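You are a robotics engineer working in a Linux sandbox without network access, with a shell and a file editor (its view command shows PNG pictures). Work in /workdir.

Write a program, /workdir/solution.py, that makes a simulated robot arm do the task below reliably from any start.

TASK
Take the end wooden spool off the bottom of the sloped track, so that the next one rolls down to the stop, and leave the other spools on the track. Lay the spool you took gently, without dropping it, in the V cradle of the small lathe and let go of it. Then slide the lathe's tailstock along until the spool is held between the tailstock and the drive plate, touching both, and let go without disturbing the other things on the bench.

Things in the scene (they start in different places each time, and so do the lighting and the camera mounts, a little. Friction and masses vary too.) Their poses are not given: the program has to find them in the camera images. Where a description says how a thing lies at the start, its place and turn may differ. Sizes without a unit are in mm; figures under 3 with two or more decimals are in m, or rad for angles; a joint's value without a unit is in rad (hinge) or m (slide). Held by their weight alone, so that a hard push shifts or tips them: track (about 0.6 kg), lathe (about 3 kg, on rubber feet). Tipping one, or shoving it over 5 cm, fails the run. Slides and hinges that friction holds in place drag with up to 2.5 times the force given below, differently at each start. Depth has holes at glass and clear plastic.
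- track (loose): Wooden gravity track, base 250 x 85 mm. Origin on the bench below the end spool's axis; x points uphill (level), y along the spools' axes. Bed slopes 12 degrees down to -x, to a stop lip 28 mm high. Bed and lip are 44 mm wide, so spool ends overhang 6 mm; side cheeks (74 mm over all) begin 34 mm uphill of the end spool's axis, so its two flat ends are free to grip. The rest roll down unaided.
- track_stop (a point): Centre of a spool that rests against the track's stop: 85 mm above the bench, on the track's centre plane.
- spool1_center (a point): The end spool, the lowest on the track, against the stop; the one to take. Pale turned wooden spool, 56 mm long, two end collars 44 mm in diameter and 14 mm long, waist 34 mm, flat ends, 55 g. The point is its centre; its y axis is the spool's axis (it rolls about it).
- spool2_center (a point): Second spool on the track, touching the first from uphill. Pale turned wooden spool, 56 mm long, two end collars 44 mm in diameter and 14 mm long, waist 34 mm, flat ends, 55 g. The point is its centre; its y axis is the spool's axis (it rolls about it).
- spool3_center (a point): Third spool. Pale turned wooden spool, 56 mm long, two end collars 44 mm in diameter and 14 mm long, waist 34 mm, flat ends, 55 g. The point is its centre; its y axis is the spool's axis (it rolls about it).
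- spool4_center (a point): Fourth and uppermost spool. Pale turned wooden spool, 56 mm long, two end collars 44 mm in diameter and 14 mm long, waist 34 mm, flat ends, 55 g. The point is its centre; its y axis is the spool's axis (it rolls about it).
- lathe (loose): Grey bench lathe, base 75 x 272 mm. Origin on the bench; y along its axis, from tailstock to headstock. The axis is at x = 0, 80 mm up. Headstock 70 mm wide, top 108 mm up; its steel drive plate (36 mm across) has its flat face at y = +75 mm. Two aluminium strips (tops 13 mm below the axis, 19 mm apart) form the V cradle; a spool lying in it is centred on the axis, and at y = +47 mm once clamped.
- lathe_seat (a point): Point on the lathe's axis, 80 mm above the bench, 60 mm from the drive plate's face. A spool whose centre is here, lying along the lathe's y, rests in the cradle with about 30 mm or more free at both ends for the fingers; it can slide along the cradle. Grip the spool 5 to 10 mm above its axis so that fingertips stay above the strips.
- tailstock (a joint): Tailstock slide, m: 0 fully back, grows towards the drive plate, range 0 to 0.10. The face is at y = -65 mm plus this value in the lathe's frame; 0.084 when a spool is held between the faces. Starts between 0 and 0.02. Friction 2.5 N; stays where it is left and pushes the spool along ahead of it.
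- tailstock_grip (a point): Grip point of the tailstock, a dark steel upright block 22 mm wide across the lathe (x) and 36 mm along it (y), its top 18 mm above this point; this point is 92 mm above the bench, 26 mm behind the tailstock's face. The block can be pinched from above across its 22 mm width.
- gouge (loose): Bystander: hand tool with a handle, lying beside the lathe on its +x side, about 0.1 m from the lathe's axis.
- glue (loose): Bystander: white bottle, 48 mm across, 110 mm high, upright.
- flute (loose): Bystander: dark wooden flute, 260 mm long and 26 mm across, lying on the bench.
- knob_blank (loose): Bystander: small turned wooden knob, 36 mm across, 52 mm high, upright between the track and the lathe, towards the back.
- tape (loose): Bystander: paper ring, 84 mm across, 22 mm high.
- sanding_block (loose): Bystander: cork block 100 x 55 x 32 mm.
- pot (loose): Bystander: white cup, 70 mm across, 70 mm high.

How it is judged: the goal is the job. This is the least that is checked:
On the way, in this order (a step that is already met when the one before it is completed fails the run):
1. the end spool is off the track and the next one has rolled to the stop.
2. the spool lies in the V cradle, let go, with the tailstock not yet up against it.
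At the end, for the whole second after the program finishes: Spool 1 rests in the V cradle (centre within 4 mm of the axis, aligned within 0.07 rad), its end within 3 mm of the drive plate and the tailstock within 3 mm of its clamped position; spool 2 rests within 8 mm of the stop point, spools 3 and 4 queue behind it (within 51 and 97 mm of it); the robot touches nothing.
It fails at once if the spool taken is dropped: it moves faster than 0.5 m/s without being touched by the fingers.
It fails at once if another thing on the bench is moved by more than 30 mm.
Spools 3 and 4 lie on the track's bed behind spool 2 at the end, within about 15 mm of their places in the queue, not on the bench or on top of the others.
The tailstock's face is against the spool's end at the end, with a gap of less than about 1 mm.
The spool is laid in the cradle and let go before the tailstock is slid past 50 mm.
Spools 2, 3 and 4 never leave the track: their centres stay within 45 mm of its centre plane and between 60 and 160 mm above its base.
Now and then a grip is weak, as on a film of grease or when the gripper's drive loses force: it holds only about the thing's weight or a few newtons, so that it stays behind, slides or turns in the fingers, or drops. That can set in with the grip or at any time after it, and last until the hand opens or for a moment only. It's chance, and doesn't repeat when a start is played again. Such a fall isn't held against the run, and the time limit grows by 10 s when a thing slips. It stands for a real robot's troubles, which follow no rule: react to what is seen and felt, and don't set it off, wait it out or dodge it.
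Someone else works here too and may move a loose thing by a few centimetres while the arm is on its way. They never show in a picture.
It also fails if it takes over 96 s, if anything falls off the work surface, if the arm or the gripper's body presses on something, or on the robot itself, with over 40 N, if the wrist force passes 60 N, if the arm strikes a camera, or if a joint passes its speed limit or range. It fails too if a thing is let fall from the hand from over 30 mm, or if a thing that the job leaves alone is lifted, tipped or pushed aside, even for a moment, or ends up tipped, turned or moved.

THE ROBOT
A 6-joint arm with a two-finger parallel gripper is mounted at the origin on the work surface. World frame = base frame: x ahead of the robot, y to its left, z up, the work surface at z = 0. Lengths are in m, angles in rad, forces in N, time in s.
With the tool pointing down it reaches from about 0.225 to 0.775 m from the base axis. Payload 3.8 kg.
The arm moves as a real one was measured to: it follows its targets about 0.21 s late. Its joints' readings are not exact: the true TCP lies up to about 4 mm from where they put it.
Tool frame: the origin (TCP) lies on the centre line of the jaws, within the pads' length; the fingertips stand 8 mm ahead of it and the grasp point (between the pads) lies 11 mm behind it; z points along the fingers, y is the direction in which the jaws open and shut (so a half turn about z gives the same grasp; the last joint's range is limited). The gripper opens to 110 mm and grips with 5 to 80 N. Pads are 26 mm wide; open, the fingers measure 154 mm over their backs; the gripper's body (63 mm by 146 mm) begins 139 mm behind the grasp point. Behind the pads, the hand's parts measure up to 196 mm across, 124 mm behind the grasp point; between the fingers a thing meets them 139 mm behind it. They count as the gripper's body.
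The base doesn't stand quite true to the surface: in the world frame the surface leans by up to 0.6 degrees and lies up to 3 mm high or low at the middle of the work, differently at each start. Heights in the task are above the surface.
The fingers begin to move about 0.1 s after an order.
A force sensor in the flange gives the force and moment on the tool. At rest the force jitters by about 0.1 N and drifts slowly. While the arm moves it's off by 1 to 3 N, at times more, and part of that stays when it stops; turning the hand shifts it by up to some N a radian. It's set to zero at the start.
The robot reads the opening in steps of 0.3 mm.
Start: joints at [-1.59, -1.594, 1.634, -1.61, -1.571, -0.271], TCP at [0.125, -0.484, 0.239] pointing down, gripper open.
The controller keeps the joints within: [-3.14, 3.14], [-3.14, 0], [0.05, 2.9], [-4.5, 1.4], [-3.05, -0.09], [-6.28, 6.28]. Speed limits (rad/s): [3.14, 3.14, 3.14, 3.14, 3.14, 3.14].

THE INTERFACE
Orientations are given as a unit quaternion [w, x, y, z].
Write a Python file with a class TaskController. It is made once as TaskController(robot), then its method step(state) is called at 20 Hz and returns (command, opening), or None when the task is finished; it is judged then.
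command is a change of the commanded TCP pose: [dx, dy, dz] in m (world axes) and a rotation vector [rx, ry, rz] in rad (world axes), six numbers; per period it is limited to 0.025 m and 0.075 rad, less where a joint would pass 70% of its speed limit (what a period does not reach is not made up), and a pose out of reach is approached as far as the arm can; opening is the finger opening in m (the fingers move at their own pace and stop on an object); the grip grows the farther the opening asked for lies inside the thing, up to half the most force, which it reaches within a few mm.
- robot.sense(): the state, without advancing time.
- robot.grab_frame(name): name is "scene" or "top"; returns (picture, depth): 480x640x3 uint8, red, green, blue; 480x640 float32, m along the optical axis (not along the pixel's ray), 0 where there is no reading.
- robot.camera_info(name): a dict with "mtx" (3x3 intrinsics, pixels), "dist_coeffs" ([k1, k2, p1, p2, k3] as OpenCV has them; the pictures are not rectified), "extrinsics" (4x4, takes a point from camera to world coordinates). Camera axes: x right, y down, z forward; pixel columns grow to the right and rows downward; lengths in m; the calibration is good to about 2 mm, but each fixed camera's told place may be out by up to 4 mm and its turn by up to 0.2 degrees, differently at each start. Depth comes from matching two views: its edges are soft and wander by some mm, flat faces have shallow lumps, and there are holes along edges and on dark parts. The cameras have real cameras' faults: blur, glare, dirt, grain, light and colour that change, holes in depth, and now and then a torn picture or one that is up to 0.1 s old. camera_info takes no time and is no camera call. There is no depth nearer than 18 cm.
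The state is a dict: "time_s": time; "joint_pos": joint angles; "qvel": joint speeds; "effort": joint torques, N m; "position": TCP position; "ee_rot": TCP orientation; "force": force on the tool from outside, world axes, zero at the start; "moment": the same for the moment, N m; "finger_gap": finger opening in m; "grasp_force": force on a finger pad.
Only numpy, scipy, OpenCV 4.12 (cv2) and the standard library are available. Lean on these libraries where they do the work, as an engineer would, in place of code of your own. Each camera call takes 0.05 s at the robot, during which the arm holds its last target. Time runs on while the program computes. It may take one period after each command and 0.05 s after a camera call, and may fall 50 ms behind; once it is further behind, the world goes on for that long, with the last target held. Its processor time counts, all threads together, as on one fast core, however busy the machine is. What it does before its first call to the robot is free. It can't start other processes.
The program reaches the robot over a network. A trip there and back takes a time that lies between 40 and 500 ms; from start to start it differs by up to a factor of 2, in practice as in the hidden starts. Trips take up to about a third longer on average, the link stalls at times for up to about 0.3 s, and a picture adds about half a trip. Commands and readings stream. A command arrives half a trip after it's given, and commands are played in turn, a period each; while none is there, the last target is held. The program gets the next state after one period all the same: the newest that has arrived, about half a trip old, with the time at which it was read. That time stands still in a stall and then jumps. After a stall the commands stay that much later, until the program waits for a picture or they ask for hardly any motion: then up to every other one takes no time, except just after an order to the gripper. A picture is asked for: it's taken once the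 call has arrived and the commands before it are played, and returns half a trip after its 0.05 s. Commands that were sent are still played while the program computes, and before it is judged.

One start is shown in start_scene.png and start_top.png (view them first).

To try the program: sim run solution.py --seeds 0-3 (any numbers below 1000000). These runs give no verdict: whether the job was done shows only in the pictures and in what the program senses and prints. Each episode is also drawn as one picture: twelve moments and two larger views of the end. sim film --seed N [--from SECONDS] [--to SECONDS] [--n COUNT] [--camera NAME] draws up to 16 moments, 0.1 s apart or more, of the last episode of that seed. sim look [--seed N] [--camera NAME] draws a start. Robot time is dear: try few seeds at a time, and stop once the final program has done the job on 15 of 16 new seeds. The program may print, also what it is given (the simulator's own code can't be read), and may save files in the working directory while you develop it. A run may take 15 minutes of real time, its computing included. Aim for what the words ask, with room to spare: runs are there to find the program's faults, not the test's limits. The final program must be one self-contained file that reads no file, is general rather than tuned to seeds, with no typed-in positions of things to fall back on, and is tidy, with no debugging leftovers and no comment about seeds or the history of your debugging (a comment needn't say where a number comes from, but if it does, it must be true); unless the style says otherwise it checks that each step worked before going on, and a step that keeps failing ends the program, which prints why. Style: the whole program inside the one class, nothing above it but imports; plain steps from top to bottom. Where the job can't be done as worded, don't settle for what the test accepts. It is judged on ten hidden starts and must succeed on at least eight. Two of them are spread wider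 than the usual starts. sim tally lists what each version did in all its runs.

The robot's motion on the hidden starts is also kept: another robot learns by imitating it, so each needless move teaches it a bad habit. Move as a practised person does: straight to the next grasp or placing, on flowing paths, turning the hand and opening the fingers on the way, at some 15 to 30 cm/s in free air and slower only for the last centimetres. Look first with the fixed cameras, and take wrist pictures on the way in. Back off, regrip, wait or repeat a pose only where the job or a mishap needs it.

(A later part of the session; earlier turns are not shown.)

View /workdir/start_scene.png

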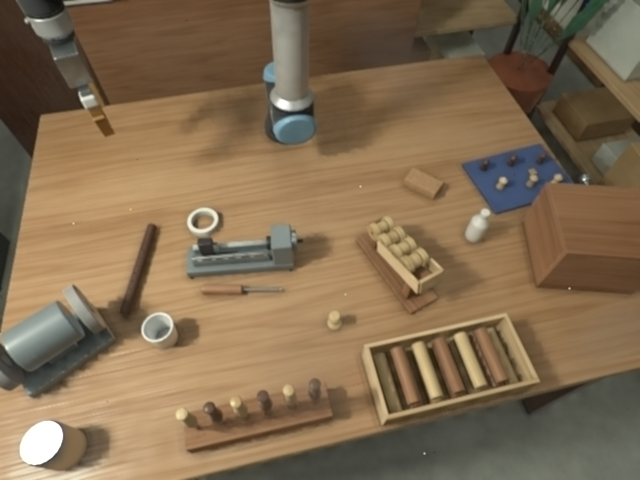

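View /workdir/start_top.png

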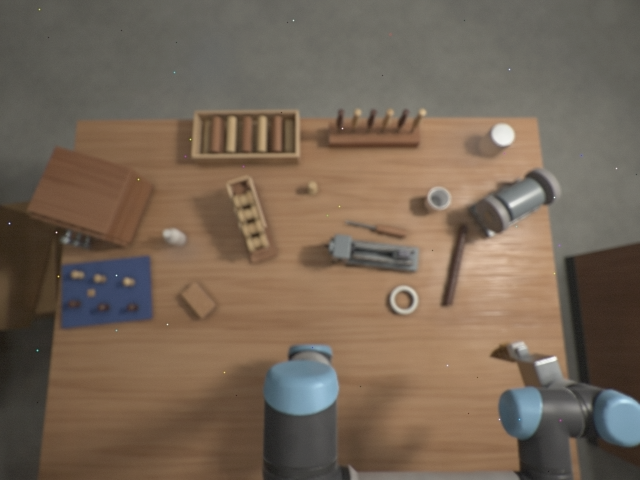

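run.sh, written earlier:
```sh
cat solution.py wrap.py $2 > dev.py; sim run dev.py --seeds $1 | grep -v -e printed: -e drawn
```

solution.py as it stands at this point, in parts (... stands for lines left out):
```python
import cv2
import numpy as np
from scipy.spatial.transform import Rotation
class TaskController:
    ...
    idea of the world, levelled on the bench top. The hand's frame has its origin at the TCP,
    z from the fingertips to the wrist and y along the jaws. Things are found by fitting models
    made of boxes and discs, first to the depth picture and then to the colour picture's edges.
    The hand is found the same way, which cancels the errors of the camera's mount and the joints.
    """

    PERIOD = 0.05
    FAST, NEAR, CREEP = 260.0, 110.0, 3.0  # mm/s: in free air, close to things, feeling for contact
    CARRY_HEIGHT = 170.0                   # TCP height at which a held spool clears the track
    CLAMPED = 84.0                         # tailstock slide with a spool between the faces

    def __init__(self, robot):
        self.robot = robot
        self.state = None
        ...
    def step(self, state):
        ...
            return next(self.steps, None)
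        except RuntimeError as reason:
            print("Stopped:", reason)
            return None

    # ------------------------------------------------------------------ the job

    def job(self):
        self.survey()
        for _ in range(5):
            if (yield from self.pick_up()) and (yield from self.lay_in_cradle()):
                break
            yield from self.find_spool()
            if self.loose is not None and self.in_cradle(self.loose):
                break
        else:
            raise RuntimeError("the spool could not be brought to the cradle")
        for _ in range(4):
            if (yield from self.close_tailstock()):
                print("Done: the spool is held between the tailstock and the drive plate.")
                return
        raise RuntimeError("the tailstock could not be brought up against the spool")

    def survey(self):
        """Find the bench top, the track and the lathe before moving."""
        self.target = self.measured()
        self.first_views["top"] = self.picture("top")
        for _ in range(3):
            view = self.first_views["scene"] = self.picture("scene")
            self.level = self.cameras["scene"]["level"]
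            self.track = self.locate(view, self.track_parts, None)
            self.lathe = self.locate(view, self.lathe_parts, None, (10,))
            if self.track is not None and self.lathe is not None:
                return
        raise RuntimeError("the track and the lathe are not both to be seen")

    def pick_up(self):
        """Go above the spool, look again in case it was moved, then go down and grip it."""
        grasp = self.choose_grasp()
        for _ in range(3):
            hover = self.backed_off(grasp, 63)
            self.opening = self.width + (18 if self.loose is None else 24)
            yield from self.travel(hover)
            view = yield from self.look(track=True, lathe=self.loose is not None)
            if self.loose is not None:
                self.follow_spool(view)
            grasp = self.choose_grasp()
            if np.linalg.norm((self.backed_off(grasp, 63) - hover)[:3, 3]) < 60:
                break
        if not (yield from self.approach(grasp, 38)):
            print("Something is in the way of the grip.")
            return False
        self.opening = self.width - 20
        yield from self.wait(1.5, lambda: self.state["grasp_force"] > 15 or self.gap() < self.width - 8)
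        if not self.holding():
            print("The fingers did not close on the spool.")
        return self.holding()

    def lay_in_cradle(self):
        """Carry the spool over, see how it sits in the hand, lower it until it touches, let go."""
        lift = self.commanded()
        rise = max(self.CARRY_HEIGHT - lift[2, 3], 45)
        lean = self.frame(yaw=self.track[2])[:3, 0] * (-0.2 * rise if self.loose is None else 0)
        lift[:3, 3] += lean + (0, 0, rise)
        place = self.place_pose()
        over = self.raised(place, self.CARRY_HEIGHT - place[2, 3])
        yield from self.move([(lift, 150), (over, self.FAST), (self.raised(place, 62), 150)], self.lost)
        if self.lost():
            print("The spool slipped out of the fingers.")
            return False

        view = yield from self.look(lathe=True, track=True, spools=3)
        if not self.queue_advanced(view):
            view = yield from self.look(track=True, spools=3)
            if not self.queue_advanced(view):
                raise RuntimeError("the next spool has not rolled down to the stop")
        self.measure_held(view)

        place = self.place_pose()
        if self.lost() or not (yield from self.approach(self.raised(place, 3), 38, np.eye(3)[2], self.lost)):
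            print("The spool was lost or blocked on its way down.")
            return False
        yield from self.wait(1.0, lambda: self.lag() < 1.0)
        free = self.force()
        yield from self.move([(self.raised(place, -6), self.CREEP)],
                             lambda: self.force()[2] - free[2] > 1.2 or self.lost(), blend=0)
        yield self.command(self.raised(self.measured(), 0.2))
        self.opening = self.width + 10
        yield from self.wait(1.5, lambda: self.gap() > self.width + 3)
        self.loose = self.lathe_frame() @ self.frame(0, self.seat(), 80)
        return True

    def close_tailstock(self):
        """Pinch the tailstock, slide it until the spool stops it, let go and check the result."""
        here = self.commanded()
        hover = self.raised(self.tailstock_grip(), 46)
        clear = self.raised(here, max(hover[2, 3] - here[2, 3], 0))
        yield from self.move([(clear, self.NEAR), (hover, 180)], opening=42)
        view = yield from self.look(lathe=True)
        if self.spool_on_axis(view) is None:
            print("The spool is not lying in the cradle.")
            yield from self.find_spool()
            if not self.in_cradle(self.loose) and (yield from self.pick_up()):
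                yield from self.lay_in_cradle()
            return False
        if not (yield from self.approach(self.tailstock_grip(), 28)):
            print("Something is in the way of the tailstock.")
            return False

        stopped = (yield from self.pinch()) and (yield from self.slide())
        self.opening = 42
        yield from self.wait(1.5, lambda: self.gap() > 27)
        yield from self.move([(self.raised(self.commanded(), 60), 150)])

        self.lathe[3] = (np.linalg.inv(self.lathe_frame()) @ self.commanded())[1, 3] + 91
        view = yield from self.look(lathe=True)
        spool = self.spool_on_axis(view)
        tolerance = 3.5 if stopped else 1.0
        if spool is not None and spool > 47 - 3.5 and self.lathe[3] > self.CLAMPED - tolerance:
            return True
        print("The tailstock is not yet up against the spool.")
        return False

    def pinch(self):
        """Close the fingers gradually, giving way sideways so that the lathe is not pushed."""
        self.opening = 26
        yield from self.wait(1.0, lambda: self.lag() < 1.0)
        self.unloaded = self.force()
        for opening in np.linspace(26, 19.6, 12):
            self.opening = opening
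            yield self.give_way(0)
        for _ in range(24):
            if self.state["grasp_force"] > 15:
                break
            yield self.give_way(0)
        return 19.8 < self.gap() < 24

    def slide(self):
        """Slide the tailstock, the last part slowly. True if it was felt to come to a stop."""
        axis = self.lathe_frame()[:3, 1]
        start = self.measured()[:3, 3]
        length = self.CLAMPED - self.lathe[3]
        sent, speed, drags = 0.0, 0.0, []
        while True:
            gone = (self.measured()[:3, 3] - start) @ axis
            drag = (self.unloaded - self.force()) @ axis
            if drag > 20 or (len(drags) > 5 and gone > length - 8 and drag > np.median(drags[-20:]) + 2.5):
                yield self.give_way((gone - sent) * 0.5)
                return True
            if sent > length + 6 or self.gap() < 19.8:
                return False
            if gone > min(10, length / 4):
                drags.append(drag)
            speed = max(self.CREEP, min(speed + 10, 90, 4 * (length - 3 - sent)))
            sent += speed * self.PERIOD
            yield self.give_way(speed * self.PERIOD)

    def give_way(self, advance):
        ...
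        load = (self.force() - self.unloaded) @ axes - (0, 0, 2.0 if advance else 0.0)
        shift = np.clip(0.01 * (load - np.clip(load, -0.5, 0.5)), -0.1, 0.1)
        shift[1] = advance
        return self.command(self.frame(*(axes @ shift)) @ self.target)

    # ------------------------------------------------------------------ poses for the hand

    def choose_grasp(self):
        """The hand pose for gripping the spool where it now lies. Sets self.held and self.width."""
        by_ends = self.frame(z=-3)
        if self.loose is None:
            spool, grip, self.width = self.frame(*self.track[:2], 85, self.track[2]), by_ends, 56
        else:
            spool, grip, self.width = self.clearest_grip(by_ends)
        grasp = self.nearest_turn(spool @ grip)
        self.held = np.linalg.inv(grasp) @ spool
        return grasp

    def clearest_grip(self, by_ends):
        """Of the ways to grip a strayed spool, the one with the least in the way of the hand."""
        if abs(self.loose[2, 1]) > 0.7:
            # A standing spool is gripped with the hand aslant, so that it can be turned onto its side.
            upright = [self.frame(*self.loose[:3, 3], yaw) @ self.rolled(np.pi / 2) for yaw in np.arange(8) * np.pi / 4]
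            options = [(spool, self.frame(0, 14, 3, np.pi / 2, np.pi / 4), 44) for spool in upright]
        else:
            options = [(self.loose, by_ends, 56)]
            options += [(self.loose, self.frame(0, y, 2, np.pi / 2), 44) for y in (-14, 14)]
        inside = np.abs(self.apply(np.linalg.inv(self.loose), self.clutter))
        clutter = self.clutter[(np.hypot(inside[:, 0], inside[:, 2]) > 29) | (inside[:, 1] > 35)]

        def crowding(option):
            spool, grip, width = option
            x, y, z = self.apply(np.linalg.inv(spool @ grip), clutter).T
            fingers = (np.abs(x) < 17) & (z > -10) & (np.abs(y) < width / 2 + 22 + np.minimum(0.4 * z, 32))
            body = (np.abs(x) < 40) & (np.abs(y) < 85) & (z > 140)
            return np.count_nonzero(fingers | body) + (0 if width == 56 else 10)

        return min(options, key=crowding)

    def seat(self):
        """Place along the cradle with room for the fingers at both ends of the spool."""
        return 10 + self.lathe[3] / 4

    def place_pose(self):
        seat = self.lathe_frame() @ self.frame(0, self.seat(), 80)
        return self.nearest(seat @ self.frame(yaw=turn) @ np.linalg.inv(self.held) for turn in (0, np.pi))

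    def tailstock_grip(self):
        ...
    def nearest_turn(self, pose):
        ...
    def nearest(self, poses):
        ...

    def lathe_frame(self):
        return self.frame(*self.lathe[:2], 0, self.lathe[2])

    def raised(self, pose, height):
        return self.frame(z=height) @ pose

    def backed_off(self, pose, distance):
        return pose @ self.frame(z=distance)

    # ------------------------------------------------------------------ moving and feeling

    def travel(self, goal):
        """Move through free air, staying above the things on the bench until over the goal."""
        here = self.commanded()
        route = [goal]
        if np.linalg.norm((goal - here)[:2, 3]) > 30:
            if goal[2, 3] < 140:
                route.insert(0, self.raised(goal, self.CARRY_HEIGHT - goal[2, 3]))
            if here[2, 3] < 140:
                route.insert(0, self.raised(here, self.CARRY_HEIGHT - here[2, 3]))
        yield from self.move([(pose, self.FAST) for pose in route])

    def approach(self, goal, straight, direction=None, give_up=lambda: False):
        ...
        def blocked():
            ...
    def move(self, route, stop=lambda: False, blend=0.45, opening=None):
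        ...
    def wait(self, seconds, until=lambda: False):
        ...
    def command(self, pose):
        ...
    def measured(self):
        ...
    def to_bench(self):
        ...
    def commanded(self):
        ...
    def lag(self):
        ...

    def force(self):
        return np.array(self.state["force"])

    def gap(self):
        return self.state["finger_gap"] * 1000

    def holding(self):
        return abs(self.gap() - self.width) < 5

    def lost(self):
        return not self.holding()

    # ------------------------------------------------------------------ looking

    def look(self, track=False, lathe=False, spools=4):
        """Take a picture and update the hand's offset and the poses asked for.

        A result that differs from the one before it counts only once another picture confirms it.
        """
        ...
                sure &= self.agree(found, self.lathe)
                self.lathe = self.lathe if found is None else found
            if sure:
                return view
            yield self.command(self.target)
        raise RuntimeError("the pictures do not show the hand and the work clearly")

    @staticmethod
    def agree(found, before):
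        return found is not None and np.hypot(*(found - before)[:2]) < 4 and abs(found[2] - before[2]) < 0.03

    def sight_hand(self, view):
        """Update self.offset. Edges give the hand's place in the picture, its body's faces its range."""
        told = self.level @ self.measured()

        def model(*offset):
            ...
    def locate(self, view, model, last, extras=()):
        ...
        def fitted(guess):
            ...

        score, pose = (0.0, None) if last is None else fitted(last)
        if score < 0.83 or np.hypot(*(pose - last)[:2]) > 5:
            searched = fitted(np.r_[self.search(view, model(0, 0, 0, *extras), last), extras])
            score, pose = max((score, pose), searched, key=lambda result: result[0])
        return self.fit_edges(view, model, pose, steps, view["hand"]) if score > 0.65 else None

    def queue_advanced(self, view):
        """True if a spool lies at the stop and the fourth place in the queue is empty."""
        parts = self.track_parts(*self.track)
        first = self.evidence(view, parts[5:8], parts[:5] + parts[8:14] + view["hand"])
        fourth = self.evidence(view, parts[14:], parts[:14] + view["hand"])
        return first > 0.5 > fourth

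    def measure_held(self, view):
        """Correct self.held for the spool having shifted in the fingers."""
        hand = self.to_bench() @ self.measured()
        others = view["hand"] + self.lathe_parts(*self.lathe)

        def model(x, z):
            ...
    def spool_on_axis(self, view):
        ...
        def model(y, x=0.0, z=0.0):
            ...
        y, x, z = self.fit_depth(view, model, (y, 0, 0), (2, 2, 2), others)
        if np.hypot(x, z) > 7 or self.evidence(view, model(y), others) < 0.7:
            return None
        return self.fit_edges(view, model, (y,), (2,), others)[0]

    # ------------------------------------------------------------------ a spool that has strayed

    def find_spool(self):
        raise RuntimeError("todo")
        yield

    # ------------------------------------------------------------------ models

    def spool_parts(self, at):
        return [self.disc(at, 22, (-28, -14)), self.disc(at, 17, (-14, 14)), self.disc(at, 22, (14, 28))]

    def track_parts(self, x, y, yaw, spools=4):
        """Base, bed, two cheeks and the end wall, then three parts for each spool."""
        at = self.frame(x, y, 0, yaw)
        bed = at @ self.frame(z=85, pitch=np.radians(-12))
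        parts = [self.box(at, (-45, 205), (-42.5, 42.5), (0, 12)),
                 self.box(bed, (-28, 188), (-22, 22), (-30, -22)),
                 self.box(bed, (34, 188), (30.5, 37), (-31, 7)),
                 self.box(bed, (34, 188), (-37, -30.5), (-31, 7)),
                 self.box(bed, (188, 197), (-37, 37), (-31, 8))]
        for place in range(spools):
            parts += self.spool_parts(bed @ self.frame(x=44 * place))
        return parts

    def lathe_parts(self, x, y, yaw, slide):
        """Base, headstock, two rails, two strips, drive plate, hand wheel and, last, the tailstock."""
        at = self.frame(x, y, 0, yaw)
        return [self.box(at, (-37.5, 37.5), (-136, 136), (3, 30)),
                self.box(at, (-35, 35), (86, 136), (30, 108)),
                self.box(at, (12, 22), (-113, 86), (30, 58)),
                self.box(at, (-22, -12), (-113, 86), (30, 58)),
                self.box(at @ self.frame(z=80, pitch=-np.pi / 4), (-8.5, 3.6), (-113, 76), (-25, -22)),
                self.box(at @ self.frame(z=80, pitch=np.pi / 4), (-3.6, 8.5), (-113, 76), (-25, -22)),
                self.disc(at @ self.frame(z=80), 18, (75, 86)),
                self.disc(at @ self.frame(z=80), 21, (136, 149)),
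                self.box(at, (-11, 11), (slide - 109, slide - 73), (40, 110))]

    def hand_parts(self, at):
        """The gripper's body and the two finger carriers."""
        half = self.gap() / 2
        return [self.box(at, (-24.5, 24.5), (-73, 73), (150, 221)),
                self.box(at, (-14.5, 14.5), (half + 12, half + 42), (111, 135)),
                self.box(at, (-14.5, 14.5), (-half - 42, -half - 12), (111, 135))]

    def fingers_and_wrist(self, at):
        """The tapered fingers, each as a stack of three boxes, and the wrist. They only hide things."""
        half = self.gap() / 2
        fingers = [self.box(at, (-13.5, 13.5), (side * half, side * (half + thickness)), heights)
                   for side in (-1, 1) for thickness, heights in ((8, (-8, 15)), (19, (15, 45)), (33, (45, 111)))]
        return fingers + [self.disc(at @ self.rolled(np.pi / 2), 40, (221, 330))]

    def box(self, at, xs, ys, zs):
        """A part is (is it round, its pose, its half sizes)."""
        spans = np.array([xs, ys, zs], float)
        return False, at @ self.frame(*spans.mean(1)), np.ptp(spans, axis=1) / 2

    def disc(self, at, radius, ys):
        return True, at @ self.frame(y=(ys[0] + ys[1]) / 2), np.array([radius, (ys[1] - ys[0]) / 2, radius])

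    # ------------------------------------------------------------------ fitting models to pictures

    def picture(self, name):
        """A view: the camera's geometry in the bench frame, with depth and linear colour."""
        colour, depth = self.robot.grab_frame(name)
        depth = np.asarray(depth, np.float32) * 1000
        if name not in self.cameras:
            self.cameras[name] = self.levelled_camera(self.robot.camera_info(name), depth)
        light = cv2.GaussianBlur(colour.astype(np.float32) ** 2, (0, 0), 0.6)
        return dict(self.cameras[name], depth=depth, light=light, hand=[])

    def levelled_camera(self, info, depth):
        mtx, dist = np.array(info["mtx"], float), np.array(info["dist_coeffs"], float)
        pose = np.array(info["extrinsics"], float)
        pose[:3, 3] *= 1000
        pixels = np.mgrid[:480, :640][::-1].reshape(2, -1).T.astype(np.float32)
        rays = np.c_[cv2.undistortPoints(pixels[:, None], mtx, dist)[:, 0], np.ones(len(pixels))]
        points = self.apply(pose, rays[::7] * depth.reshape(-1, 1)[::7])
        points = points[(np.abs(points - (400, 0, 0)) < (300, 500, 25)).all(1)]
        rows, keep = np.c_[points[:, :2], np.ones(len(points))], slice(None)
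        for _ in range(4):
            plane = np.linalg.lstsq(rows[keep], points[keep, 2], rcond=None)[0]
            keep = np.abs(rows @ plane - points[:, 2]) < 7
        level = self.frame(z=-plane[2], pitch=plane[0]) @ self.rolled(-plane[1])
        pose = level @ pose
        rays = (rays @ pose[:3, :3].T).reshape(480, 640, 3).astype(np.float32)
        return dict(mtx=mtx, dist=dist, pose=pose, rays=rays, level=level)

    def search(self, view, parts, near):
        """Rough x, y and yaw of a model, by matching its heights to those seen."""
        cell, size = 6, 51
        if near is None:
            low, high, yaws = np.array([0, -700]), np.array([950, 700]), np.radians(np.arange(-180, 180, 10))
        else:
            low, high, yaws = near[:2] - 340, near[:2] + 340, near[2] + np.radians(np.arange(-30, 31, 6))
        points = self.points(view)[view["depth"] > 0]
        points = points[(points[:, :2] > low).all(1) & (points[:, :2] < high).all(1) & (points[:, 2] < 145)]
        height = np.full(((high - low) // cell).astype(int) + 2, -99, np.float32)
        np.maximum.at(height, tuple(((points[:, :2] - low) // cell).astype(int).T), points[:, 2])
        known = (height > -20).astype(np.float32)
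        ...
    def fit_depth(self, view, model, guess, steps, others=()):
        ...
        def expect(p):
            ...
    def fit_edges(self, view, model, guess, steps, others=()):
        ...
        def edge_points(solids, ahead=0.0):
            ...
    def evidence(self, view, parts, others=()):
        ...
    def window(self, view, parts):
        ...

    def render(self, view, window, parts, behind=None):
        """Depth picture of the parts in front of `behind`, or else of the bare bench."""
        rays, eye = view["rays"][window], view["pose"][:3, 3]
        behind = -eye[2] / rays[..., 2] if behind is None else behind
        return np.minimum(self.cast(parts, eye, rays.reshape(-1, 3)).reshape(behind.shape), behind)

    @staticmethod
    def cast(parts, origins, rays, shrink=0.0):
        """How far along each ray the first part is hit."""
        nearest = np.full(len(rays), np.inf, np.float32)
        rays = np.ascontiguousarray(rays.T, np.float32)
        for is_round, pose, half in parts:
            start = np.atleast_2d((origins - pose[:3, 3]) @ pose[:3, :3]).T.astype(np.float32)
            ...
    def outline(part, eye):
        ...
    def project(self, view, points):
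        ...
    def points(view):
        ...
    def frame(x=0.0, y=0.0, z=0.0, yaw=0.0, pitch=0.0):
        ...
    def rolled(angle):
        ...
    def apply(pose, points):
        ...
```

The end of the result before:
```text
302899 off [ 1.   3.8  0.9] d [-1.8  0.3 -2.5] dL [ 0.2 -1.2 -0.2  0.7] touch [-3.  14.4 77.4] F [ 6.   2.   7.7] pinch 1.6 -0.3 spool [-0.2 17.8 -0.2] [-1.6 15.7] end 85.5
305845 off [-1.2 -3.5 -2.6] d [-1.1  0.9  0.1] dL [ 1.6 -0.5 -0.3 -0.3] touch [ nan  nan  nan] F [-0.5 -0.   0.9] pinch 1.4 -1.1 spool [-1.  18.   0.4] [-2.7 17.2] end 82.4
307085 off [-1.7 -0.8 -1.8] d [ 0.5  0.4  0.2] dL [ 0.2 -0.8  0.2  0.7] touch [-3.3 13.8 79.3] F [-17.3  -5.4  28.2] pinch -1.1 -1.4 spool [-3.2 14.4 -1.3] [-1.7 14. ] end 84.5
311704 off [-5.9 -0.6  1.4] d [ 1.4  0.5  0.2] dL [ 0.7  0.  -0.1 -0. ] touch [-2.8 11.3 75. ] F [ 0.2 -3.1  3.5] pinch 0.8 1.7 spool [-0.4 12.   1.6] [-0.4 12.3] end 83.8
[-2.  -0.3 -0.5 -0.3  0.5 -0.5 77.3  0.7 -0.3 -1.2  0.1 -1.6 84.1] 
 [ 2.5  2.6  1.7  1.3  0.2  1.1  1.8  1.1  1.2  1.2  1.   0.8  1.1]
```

```bash
cd /workdir; python3 - <<'E'
s=open('solution.py').read()
def sub(a,b,new):
    global s
    i=s.index(a);j=s.index(b,i);s=s[:i]+new+s[j:]
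sub("    FAST, NEAR","    def step",'''    FAST, NEAR, CREEP = 260.0, 110.0, 3.5  # mm/s: in free air, close to things, feeling for contact
    CARRY_HEIGHT = 175.0                   # height at which the fingers and a held spool clear the track
    CLAMPED = 84.0                         # tailstock slide with a spool between the faces

    def __init__(self, robot):
        self.robot = robot
        self.state = None
        self.home = None           # hand pose at the start, in the robot's frame
        self.target = None         # commanded hand pose, in the robot's frame
        self.opening = 110.0       # commanded finger opening
        self.level = np.eye(4)     # robot's frame to bench frame, going by the camera's calibration
        self.offset = np.zeros(3)  # where the hand is seen, less where the joints put it
        self.unloaded = None       # force reading just before the tailstock is pinched
        self.cameras = {}
        self.first_depth = {}      # each camera's depth picture at the start
        self.track = None          # x, y, yaw
        self.lathe = None          # x, y, yaw, tailstock slide
        self.stray = None          # pose of the spool once it has left the track and the hand
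        self.clutter = None        # points seen around a strayed spool
        self.held = None           # pose of the spool in the hand
        self.width = 56.0          # size of the spool between the fingers
        self.steps = self.job()

''')
sub("    def job","    def pinch",'''    def job(self):
        self.survey()
        yield from self.until_done(self.load_spool, "the spool could not be laid in the cradle")
        yield from self.until_done(self.close_tailstock, "the tailstock could not be slid up to the spool")
        print("Done: the spool is held between the tailstock and the drive plate.")

    @staticmethod
    def until_done(attempt, failure):
        for _ in range(4):
            if (yield from attempt()):
                return
        raise RuntimeError(failure)

    def survey(self):
        """Find the bench top, the track and the lathe before moving."""
        self.home = self.target = self.measured()
        top = self.picture("top")
        for _ in range(3):
            scene = self.picture("scene")
            self.track = self.locate(scene, self.track_parts, None)
            self.lathe = self.locate(scene, self.lathe_parts, None, (10,))
            if self.track is not None and self.lathe is not None:
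                break
        else:
            raise RuntimeError("the track and the lathe are not both to be seen")
        self.level = scene["level"]
        self.first_depth = {"scene": scene["depth"], "top": top["depth"]}
        from_top = self.locate(top, self.track_parts, self.track)
        if from_top is not None:
            self.cameras["top"]["pose"][:2, 3] += (self.track - from_top)[:2]

    def load_spool(self):
        """One try at getting the spool into the cradle. After a mishap it finds the spool again."""
        if self.holding() or (yield from self.pick_up()):
            if (yield from self.lay_in_cradle()) and (yield from self.check_cradle()):
                return True
        if self.holding():
            return False
        return (yield from self.find_spool()) and (yield from self.check_cradle())

    def pick_up(self):
        """Go above the spool, look again in case it has moved, then go down and grip it."""
        reach = 63 if self.stray is None else 115
        grasp = self.choose_grasp()
        for _ in range(5):
            yield from self.travel(grasp @ self.frame(z=reach), self.width + 20)
            view = yield from self.look(spools=4 if self.stray is None else 3)
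            rolling = self.stray is not None and self.follow_stray(view)
            before, grasp = grasp, self.choose_grasp()
            if not rolling and np.linalg.norm((grasp - before)[:3, 3]) < 70:
                break
        if not (yield from self.approach(grasp, reach - 25, self.width + 20)):
            print("Something is in the way of the grip.")
            return False
        self.opening = self.width - 20
        yield from self.wait(1.5, lambda: self.state["grasp_force"] > 15 or self.gap() < self.width - 8)
        if self.holding():
            return True
        print("The fingers did not close on the spool.")
        yield from self.let_go(self.width + 20)
        return False

    def lay_in_cradle(self):
        """Carry the spool over, see how it sits in the hand, lower it until it touches, let go."""
        rise = max(self.CARRY_HEIGHT - (self.commanded() @ self.held)[2, 3], 30)
        lift = self.raised(self.commanded(), rise)
        if self.stray is None:
            # Square to the track's bed, so that the next spool is not pushed uphill.
            lift[:3, 3] -= 0.2 * rise * self.frame(yaw=self.track[2])[:3, 0]
        place = self.place_pose()
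        route = [(lift, 150), (self.raised(place, self.CARRY_HEIGHT - 80), self.FAST), (self.raised(place, 62), 150)]
        yield from self.move(route, lambda: not self.holding())
        if self.holding():
            view = yield from self.look(spools=3, lathe=True)
            if self.holding() and not self.queue_advanced(view):
                yield from self.wait(1.0)
                view = yield from self.look(spools=3, lathe=True)
                if self.holding() and not self.queue_advanced(view):
                    raise RuntimeError("the next spool has not rolled down to the stop")
            self.measure_held(view)
            if (yield from self.lower(self.place_pose())):
                yield from self.let_go(self.width + 10)
                return True
        print("The way down is blocked." if self.holding() else "The spool slipped out of the fingers.")
        return False

    def lower(self, place):
        """Go down until the spool is felt to touch. True if it is then still held, low in the cradle."""
        forces = [self.force()[2]]

        def height():
            return (self.to_bench() @ self.measured() - place)[2, 3]

        def touched():
            forces.append(self.force()[2])
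            return forces[-1] - np.median(forces[-15:]) > (1.5 if height() < 10 else 6) or not self.holding()

        yield from self.move([(self.raised(place, 40), self.NEAR), (self.raised(place, 4.5), 0.7 * self.NEAR),
                              (self.raised(place, -7), self.CREEP)], touched)
        yield from self.ease_off()
        return self.holding() and height() < 12

    def check_cradle(self):
        """Move on to above the tailstock, and see from there that the spool lies in the cradle."""
        here, hover = self.commanded(), self.raised(self.tailstock_grip(), 46)
        clear = self.raised(here, max((hover - here)[2, 3], 0))
        if np.linalg.norm((hover - here)[:2, 3]) < 150:
            yield from self.move([(clear, self.NEAR), (hover, 180)], opening=42)
        else:
            yield from self.travel(hover, 42)
        view = yield from self.look(lathe=True)
        if self.spool_on_axis(view) is None and self.spool_on_axis((yield from self.look(lathe=True))) is None:
            print("The spool is not lying in the cradle.")
            return False
        return True

    def close_tailstock(self):
        """Pinch the tailstock, slide it until the spool stops it, let go and check the result."""
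        stopped = False
        if (yield from self.approach(self.tailstock_grip(), 28, 42)):
            stopped = (yield from self.pinch()) and (yield from self.slide())
            yield from self.let_go(42)
        here = self.commanded()
        yield from self.move([(self.raised(here, self.CARRY_HEIGHT - here[2, 3]), 180)])

        self.lathe[3] = np.clip((np.linalg.inv(self.lathe_frame()) @ here)[1, 3] + 91, 0, self.CLAMPED)
        for _ in range(2):
            view = yield from self.look(lathe=True)
            spool = self.spool_on_axis(view)
            if spool is None:
                continue
            self.find_tailstock(view, spool)
            if stopped and abs(spool - 47) < 4 and self.lathe[3] > self.CLAMPED - 5:
                return True
        if spool is None:
            raise RuntimeError("the spool is no longer in the cradle")
        print("The tailstock is not yet known to be up against the spool.")
        return False

    def let_go(self, opening):
        closed = self.gap()
        self.opening = opening
        yield from self.wait(1.5, lambda: self.gap() > min(closed + 3, opening - 1))

''')
sub("    def choose_grasp","    def seat",'''    def choose_grasp(self):
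        """The hand pose for gripping the spool where it now lies. Sets self.held and self.width."""
        by_ends = self.frame(z=-2)
        if self.stray is None:
            spool, grip, self.width = self.frame(*self.track[:2], 85, self.track[2]), by_ends, 56
        else:
            spool, grip, self.width = self.clearest_grip(by_ends)
        grasp = self.nearest_turn(spool @ grip)
        self.held = np.linalg.inv(grasp) @ spool
        return grasp

    def clearest_grip(self, by_ends):
        """Of the ways to grip a strayed spool, the one with the least in the way of the hand."""
        if abs(self.stray[2, 1]) > 0.7:
            # A standing spool is gripped with the hand aslant, so that it can be turned onto its side.
            radial = np.arctan2(self.stray[1, 3], self.stray[0, 3])
            options = [(self.frame(*self.stray[:3, 3], radial + np.radians(turn)) @ self.rolled(np.pi / 2),
                        self.frame(0, 14, 3, np.pi / 2, np.pi / 4), 44, 3 * rank)
                       for rank, turn in enumerate((0, 180, -30, 210, 30, 150, -60, 240))]
        else:
            options = [(self.stray, by_ends, 56, 0)]
            options += [(self.stray, self.frame(0, y, 2, np.pi / 2), 44, 15) for y in (-14, 14)]
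        x, y, z = self.apply(np.linalg.inv(self.stray), self.clutter).T
        clutter = self.clutter[(np.hypot(x, z) > 30) | (np.abs(y) > 36)]

        def crowding(option):
            spool, grip, width, dislike = option
            x, y, z = self.apply(np.linalg.inv(spool @ grip), clutter).T
            fingers = (np.abs(x) < 17) & (z > -9) & (np.abs(y) < width / 2 + 24 + np.minimum(0.3 * z, 30))
            body = (np.abs(x) < 40) & (np.abs(y) < 85) & (z > 140)
            return np.count_nonzero(fingers | body) + dislike

        return min(options, key=crowding)[:3]

''')
sub("    def backed_off","    # ------------------------------------------------------------------ moving","")
sub("    def travel","    def move",'''    def travel(self, goal, opening):
        """Move through free air, staying above the things on the bench until over the goal."""
        here = self.commanded()
        route = [goal]
        if np.linalg.norm((goal - here)[:2, 3]) > 30:
            if goal[2, 3] < 140:
                route.insert(0, self.raised(goal, self.CARRY_HEIGHT - goal[2, 3]))
            if here[2, 3] < 140:
                route.insert(0, self.raised(here, self.CARRY_HEIGHT - here[2, 3]))
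        yield from self.move([(pose, self.FAST) for pose in route], opening=opening)

    def approach(self, goal, straight, opening):
        """Line up with the goal and run the last stretch straight in. False if that is blocked."""
        free = self.force()

        def blocked():
            return (self.force() - free) @ goal[:3, 2] > 7

        self.opening = opening
        yield from self.move([(goal @ self.frame(z=straight), self.NEAR), (goal, 0.7 * self.NEAR)], blocked)
        yield from self.wait(1.0, lambda: blocked() or self.lag() < 5)
        if blocked():
            yield from self.ease_off()
            return False
        return True

    def ease_off(self):
        """Take the target back to where the hand was when it touched."""
        goal = self.measured()[:3, 3]
        while np.linalg.norm(back := goal - self.target[:3, 3]) > 0.01:
            yield self.command(self.frame(*(back * min(1, 20 / np.linalg.norm(back)))) @ self.target)

''')
sub("    def holding","    # ------------------------------------------------------------------ looking",'''    def holding(self):
        return self.opening < self.width and abs(self.gap() - self.width) < 5

''')
sub("    def look","    @staticmethod\n    def agree",'''    def look(self, spools=0, lathe=False):
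        """Take a picture and find the hand, the track if it has `spools` on it, and the lathe if asked.

        A pose that differs from the one before it counts only once another picture confirms it.
        """
        yield from self.wait(1.5, lambda: self.lag() < 4)
        for _ in range(5):
            view = self.picture("scene")
            self.state = self.robot.sense()
            sure = self.sight_hand(view)
            if spools:
                found = self.locate(view, lambda *pose: self.track_parts(*pose, spools), self.track)
                sure &= self.agree(found, self.track)
                self.track = self.track if found is None else found
            if lathe:
                found = self.locate(view, self.lathe_parts, self.lathe)
                sure &= self.agree(found, self.lathe)
                self.lathe = self.lathe if found is None else found
            if sure:
                return view
            yield self.command(self.target)
        raise RuntimeError("the pictures do not show the hand and the work clearly")

''')
s=s.replace('''    def queue_advanced(self, view):
        """True if a spool lies at the stop and the fourth place in the queue is empty."""
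        parts = self.track_parts(*self.track)
        first = self.evidence(view, parts[5:8], parts[:5] + parts[8:14] + view["hand"])
        fourth = self.evidence(view, parts[14:], parts[:14] + view["hand"])
        return first > 0.5 > fourth
''','''    def find_tailstock(self, view, spool):
        """Update the tailstock's slide, which may be anywhere behind the spool."""
        others = view["hand"] + self.lathe_parts(*self.lathe)[:-1]
        others += self.spool_parts(self.lathe_frame() @ self.frame(0, spool, 80))

        def model(slide):
            return self.lathe_parts(*self.lathe[:3], slide)[-1:]

        slide = max(np.arange(spool + 37, -5, -6), key=lambda slide: self.evidence(view, model(slide), others))
        slide = self.fit_edges(view, model, self.fit_depth(view, model, (slide,), (2,), others), (2,), others)[0]
        self.lathe[3] = min(slide, spool + 37)

    def queue(self, view):
        """Whether the first and the fourth place on the track have spools in them."""
        parts = self.track_parts(*self.track)
        first = self.evidence(view, parts[5:8], parts[:5] + parts[8:14] + view["hand"])
        fourth = self.evidence(view, parts[14:], parts[:14] + view["hand"])
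        return first > 0.5, fourth > 0.5

    def queue_advanced(self, view):
        return self.queue(view) == (True, False)
''')
sub("    def find_spool","    # ------------------------------------------------------------------ models",'''    def find_spool(self):
        """Lift the empty hand clear and look for the spool. True if it lies in the cradle."""
        here = self.commanded()
        clear = self.raised(here, max(self.CARRY_HEIGHT + 20 - here[2, 3], 0))
        yield from self.move([(clear, 180)], opening=max(self.opening, self.width + 10))
        for attempt in range(4):
            scene = yield from self.look(spools=3, lathe=True)
            if self.spool_on_axis(scene) is not None:
                return True
            views = [scene, self.picture("top")] if attempt else [scene]
            self.stray = self.spot_stray(views)
            if self.stray is not None or self.queue(scene) == (True, True):
                return False
            if attempt == 0:
                yield from self.travel(self.to_bench() @ self.home, self.opening)
        raise RuntimeError("the spool is nowhere to be seen")

    def follow_stray(self, view):
        """Update the strayed spool's pose if the view shows it. True if it has moved."""
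        before, clutter = self.stray, self.clutter
        found = self.spot_stray([view])
        self.stray = before if found is None else found
        moved = np.linalg.norm((self.stray - before)[:3, 3]) > 8
        self.clutter = self.clutter if moved else clutter
        return moved

    def spot_stray(self, views):
        """The pose of a spool that was not there at the start, or None. Sets self.clutter."""
        fixed = self.track_parts(*self.track, 3) + self.lathe_parts(*self.lathe)
        everywhere = (slice(0, 480), slice(0, 640))
        candidates, clutter = [], []
        for view in views:
            points, depth = self.points(view), view["depth"]
            expected = self.render(view, everywhere, [])
            for parts in (fixed[:14], fixed[14:]):
                window = self.window(view, parts)
                expected[window] = self.render(view, window, parts, expected[window])
            arm = (points[..., 2] > 200) & (depth > 0)
            if view["hand"]:
                window = self.window(view, view["hand"])
                arm[window] |= self.render(view, window, view["hand"]) < self.render(view, window, [])
            usable = (cv2.dilate(arm.astype(np.uint8), np.ones((9, 9))) == 0) & (depth > 0) & (points[..., 2] > 8)
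            first = self.first_depth[view["name"]]
            new = usable & (depth < expected - 14) & ((depth < first - 14) | (first == 0))
            new = cv2.morphologyEx(new.astype(np.uint8), cv2.MORPH_OPEN, np.ones((3, 3)))
            count, labels, stats, _ = cv2.connectedComponentsWithStats(new)
            for label in sorted(range(1, count), key=lambda label: -stats[label, cv2.CC_STAT_AREA])[:3]:
                if stats[label, cv2.CC_STAT_AREA] > 40:
                    blob = labels == label
                    middle = np.median(points[blob], 0) + 14 * view["rays"][blob].mean(0)
                    candidates.append(self.fit_stray(view, middle, fixed + view["hand"]))
            level = cv2.morphologyEx(depth, cv2.MORPH_GRADIENT, np.ones((3, 3))) < 30
            clutter.append(points[usable & level])
        self.clutter = np.vstack(clutter)
        gain, pose = max(candidates, key=lambda candidate: candidate[0], default=(0, None))
        return pose if gain > 0 else None

    def fit_stray(self, view, middle, others):
        """Fit a lying and a standing spool near a point. Returns the better one's gain and pose."""
        def pose(x, y, z, yaw=0.0, tilt=0.0):
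            return self.frame(x, y, z, yaw) @ self.rolled(tilt)

        def lying(x, y, yaw):
            return pose(x, y, 22, yaw)

        def standing(x, y):
            return pose(x, y, 28, 0, np.pi / 2)

        yaws = np.arange(4) * np.pi / 4
        if middle[2] < 45:
            trials = [(lying, (*middle[:2], yaw), (2, 2, 0.1)) for yaw in yaws] + [(standing, middle[:2], (2, 2))]
        else:
            trials = [(pose, (*middle, yaw, 0), (2, 2, 2, 0.1, 0.1)) for yaw in yaws]
        window = self.window(view, [self.box(self.frame(*middle), *[(-30, 30)] * 3)])
        behind, seen = self.render(view, window, others), view["depth"][window]

        def misfit(parts):
            error = seen - cv2.GaussianBlur(self.render(view, window, parts, behind), (0, 0), 1.4)
            return np.log1p((error[seen > 0] / 6) ** 2).sum()

        results = []
        for place, guess, steps in trials:
            def model(*params):
                return self.spool_parts(place(*params))

            params = self.fit_edges(view, model, self.fit_depth(view, model, guess, steps, others), steps, others)
            params = self.fit_edges(view, model, params, steps, others)
            gain = misfit([]) - misfit(model(*params)) if self.evidence(view, model(*params), others) > 0.7 else 0
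            results.append((gain, place(*params)))
        return max(results, key=lambda result: result[0])

''')
s=s.replace("dict(self.cameras[name], depth=depth","dict(self.cameras[name], name=name, depth=depth")
open('solution.py','w').write(s)
s=open('wrap.py').read()
s=s[:s.index("    def close_tailstock")]+'''    def lower(s,p):
        r=yield from super().lower(p);print('  laid',r,(np.linalg.inv(s.lathe_frame())@s.commanded()@s.held)[:3,3]);return r
    def find_tailstock(s,v,y):
        super().find_tailstock(v,y);print('  tail %.1f'%s.lathe[3])
    def fit_stray(s,v,m,o):
        r=super().fit_stray(v,m,o);print('  stray',v['name'],m,round(r[0]),r[1][:3,3],r[1][:3,1]*10);return r
    def pinch(s):
        n=len(s.log);r=yield from super().pinch();f=np.array([(l['force']-s.unloaded)@s.lathe_frame()[:3,0] for l in s.log[n:]]);print('  pinch',r,'fx %.1f'%f[abs(f).argmax()]);return r
'''
open('wrap.py','w').write(s)
E
bash run.sh 3-10
```

```text
seed 3: ran (23.82 s, 0.75 s of it while the program computed)
  peaks (forces smoothed over 0.04 s; joint_speed as a share of its limit): {'wrist_N': 11.9, 'joint_speed': 0.46}
    4.1 look x1 off [-0.2 -0.7 -2.1] T [ 536.8 -204.5   24.9] L [580.  195.7 -10.    5.3] e 0.94
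    9.5 look x1 off [-1.3 -1.  -1.5] T [ 536.  -204.8   24.9] L [580.  196.2 -10.1   5.1] e 0.96
      held [-1.1  1.3] [-0.1 -1.7]
      laid True [-0.1 11.3 82.8]
    14.6 look x1 off [-1.3 -0.4 -1.8] T [ 536.  -204.8   24.9] L [580.1 195.3  -9.9   5.9] e 0.88
      spool y 11.3 e 0.93
      pinch True fx -6.1
      slide True [-1.3 -6.3 88. ]
    22.4 look x1 off [-0.8 -0.2 -2.5] T [ 536.  -204.8   24.9] L [579.9 195.7 -10.2  84.5] e 0.88
      spool y 46.3 e 0.94
      tail 83.3
    Done: the spool is held between the tailstock and the drive plate.
    key 307085
seed 4: ran (26.64 s, 0.69 s of it while the program computed)
  peaks (forces smoothed over 0.04 s; joint_speed as a share of its limit): {'wrist_N': 13.11, 'joint_speed': 0.37}
    5.8 look x1 off [-5.5 -2.1  2.2] T [488.6 271.4 -22.5] L [ 478.5 -104.3   -9.4   11.5] e 0.92
    11.1 look x1 off [-5.3 -1.1  3.1] T [487.8 272.5 -22.9] L [ 478.7 -104.3   -9.5   11.5] e 0.95
      held [-1.4 -1.5] [ 3.  -3.8]
      laid True [ 0.1 12.8 79.8]
    17.1 look x1 off [-5.3 -0.9  1.7] T [487.8 272.5 -22.9] L [ 479.2 -104.2   -9.6   11.3] e 0.88
      spool y 11.6 e 0.86
      pinch True fx 3.1
      slide True [ 0.1 -5.6 88. ]
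    25.2 look x1 off [-3.4 -1.7  3.2] T [487.8 272.5 -22.9] L [ 478.8 -104.2  -10.1   85.2] e 0.89
      spool y 46.1 e 0.91
      tail 83.1
    Done: the spool is held between the tailstock and the drive plate.
    key 305019
seed 5: ran (26.07 s, 0.64 s of it while the program computed)
  peaks (forces smoothed over 0.04 s; joint_speed as a share of its limit): {'wrist_N': 16.22, 'joint_speed': 0.37}
    4.0 look x1 off [ 2.2 -2.2  5.1] T [ 457.3 -265.1   -5.3] L [496.2 273.8 -12.8  17.4] e 0.95
    10.2 look x1 off [ 1.4 -5.   3.3] T [ 456.4 -265.1   -5.1] L [495.4 274.2 -12.8  17.6] e 0.95
      held [ 0.1 -0.5] [-1.3 -3.1]
      laid True [-0.1 14.4 78. ]
    16.8 look x1 off [ 0.3 -3.9  2.8] T [ 456.4 -265.1   -5.1] L [495.7 273.3 -13.1  18.8] e 0.89
      spool y 13.5 e 0.90
      pinch True fx 3.7
      slide True [ 0.3 -6.6 88.2]
    24.6 look x1 off [ 0.1 -4.   1.4] T [ 456.4 -265.1   -5.1] L [496.2 273.6 -13.3  85.2] e 0.90
      spool y 45.5 e 0.91
      tail 82.5
    Done: the spool is held between the tailstock and the drive plate.
    key 306531
seed 6: ran (27.39 s, 0.62 s of it while the program computed)
  peaks (forces smoothed over 0.04 s; joint_speed as a share of its limit): {'wrist_N': 14.16, 'joint_speed': 0.38}
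    5.2 look x1 off [-1.6 -1.2 -2.2] T [528.2 118.2 -13. ] L [ 515.2 -168.6   -4.6   19.8] e 0.91
    10.5 look x1 off [-0.4  0.  -1.9] T [527.2 118.4 -13. ] L [ 515.4 -168.6   -4.7   19.7] e 0.95
      held [-2.9 -1.2] [-0.6 -3.1]
      laid True [ 0.1 14.9 78.5]
    17.6 look x1 off [ 0.2 -0.6 -2.6] T [527.2 118.4 -13. ] L [ 516.5 -168.7   -5.1   19.8] e 0.88
      spool y 14.6 e 0.90
      pinch True fx 4.9
      slide True [ 0.5 -5.9 87.7]
    25.9 look x1 off [-0.5 -0.3 -3.2] T [527.2 118.4 -13. ] L [ 516.  -168.6   -5.8   90.3] e 0.89
      spool y 46.4 e 0.88
      tail 83.4
    Done: the spool is held between the tailstock and the drive plate.
    key 342843
seed 7: ran (23.96 s, 0.57 s of it while the program computed)
  peaks (forces smoothed over 0.04 s; joint_speed as a share of its limit): {'wrist_N': 16.72, 'joint_speed': 0.36}
    4.3 look x1 off [-2.6  3.1  3.3] T [ 518.8 -100.   -18.9] L [494.8 153.5   8.8   6.9] e 0.92
    9.0 look x1 off [-2.   1.4  3. ] T [517.8 -99.9 -18.8] L [494.9 153.9   8.8   6.2] e 0.95
      held [ 0.1 -1.1] [-0.3 -1.5]
      laid True [-0.  11.6 80.3]
    15.2 look x1 off [-2.1  1.6  3.2] T [517.8 -99.9 -18.8] L [495.7 153.1   8.6   6.8] e 0.88
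      spool y 11.2 e 0.89
      pinch True fx 3.8
      slide True [-0.3 -7.4 87.9]
    22.5 look x1 off [-1.2  1.8  1.6] T [517.8 -99.9 -18.8] L [495.3 152.7   8.3  86.2] e 0.90
      spool y 45.8 e 0.91
      tail 82.8
    Done: the spool is held between the tailstock and the drive plate.
    key 289448
seed 8: ran (27.37 s, 0.53 s of it while the program computed)
  peaks (forces smoothed over 0.04 s; joint_speed as a share of its limit): {'wrist_N': 11.78, 'joint_speed': 0.38}
    5.3 look x1 off [ 3.  -3.8 -1.7] T [385.8 188.9   5.1] L [ 466.3 -278.9   -3.6   16.4] e 0.92
    11.0 look x1 off [ 2.7 -1.3 -0.5] T [384.4 189.3   4.9] L [ 466.4 -278.3   -3.8   16. ] e 0.96
      held [-0.2 -1.8] [ 4.7 -6.1]
      laid True [ 0.1 14.  78.2]
    17.4 look x1 off [ 2.5 -1.7 -2.3] T [384.4 189.3   4.9] L [ 466.7 -278.3   -3.8   15.9] e 0.89
      spool y 13.6 e 0.89
      pinch True fx -2.2
      slide True [-0.5 -4.4 87.9]
    25.9 look x1 off [ 1.6 -1.7 -2.7] T [384.4 189.3   4.9] L [ 466.6 -277.5   -4.1   86.1] e 0.89
      spool y 46.2 e 0.90
      tail 83.2
    Done: the spool is held between the tailstock and the drive plate.
    key 330190
seed 9: ran (23.93 s, 0.55 s of it while the program computed)
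  peaks (forces smoothed over 0.04 s; joint_speed as a share of its limit): {'wrist_N': 12.77, 'joint_speed': 0.37}
    4.0 look x1 off [-2.   1.1  0.6] T [ 547.3 -143.2   16.8] L [553.  189.5  11.8  12.5] e 0.95
    9.2 look x1 off [-1.5  0.3  2.3] T [ 546.5 -143.5   16.8] L [552.1 190.   12.2  12.2] e 0.97
      held [-2.4 -2.2] [-0.6 -1.2]
      laid True [ 0.1 13.  83.4]
    14.1 look x1 off [-2.8  2.1  0.3] T [ 546.5 -143.5   16.8] L [553.4 189.6  11.9  15.4] e 0.88
      spool y 14.4 e 0.92
      pinch True fx 6.8
      slide True [ 0.9 -4.3 87.8]
    22.5 look x1 off [-1.9  1.4  1.7] T [ 546.5 -143.5   16.8] L [552.3 189.7  12.1  84.6] e 0.90
      spool y 46.4 e 0.86
      tail 83.4
    Done: the spool is held between the tailstock and the drive plate.
    key 312877
seed 10: ran (25.55 s, 0.51 s of it while the program computed)
  peaks (forces smoothed over 0.04 s; joint_speed as a share of its limit): {'wrist_N': 17.17, 'joint_speed': 0.38}
    5.1 look x1 off [3.4 2.5 2.2] T [503.4 168.2  -6.7] L [ 496.3 -162.3    9.5   15.9] e 0.93
    10.0 look x1 off [3.3 5.2 2.3] T [502.3 168.4  -6.7] L [ 496.4 -162.     9.5   15.8] e 0.96
      held [-3.8 -0.9] [-1.1 -3.1]
      laid True [-0.1 13.9 79. ]
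    16.6 look x1 off [2.9 4.7 1.4] T [502.3 168.4  -6.7] L [ 497.2 -162.5    9.2   16.3] e 0.89
      spool y 13.8 e 0.86
      pinch True fx -4.2
      slide True [-1.2 -6.3 87.7]
    24.1 look x1 off [ 2.7  4.4 -0.3] T [502.3 168.4  -6.7] L [ 496.8 -162.6    9.1   85.2] e 0.89
      spool y 46.0 e 0.92
      tail 83.0
    Done: the spool is held between the tailstock and the drive plate.
    key 340641
8 run
```

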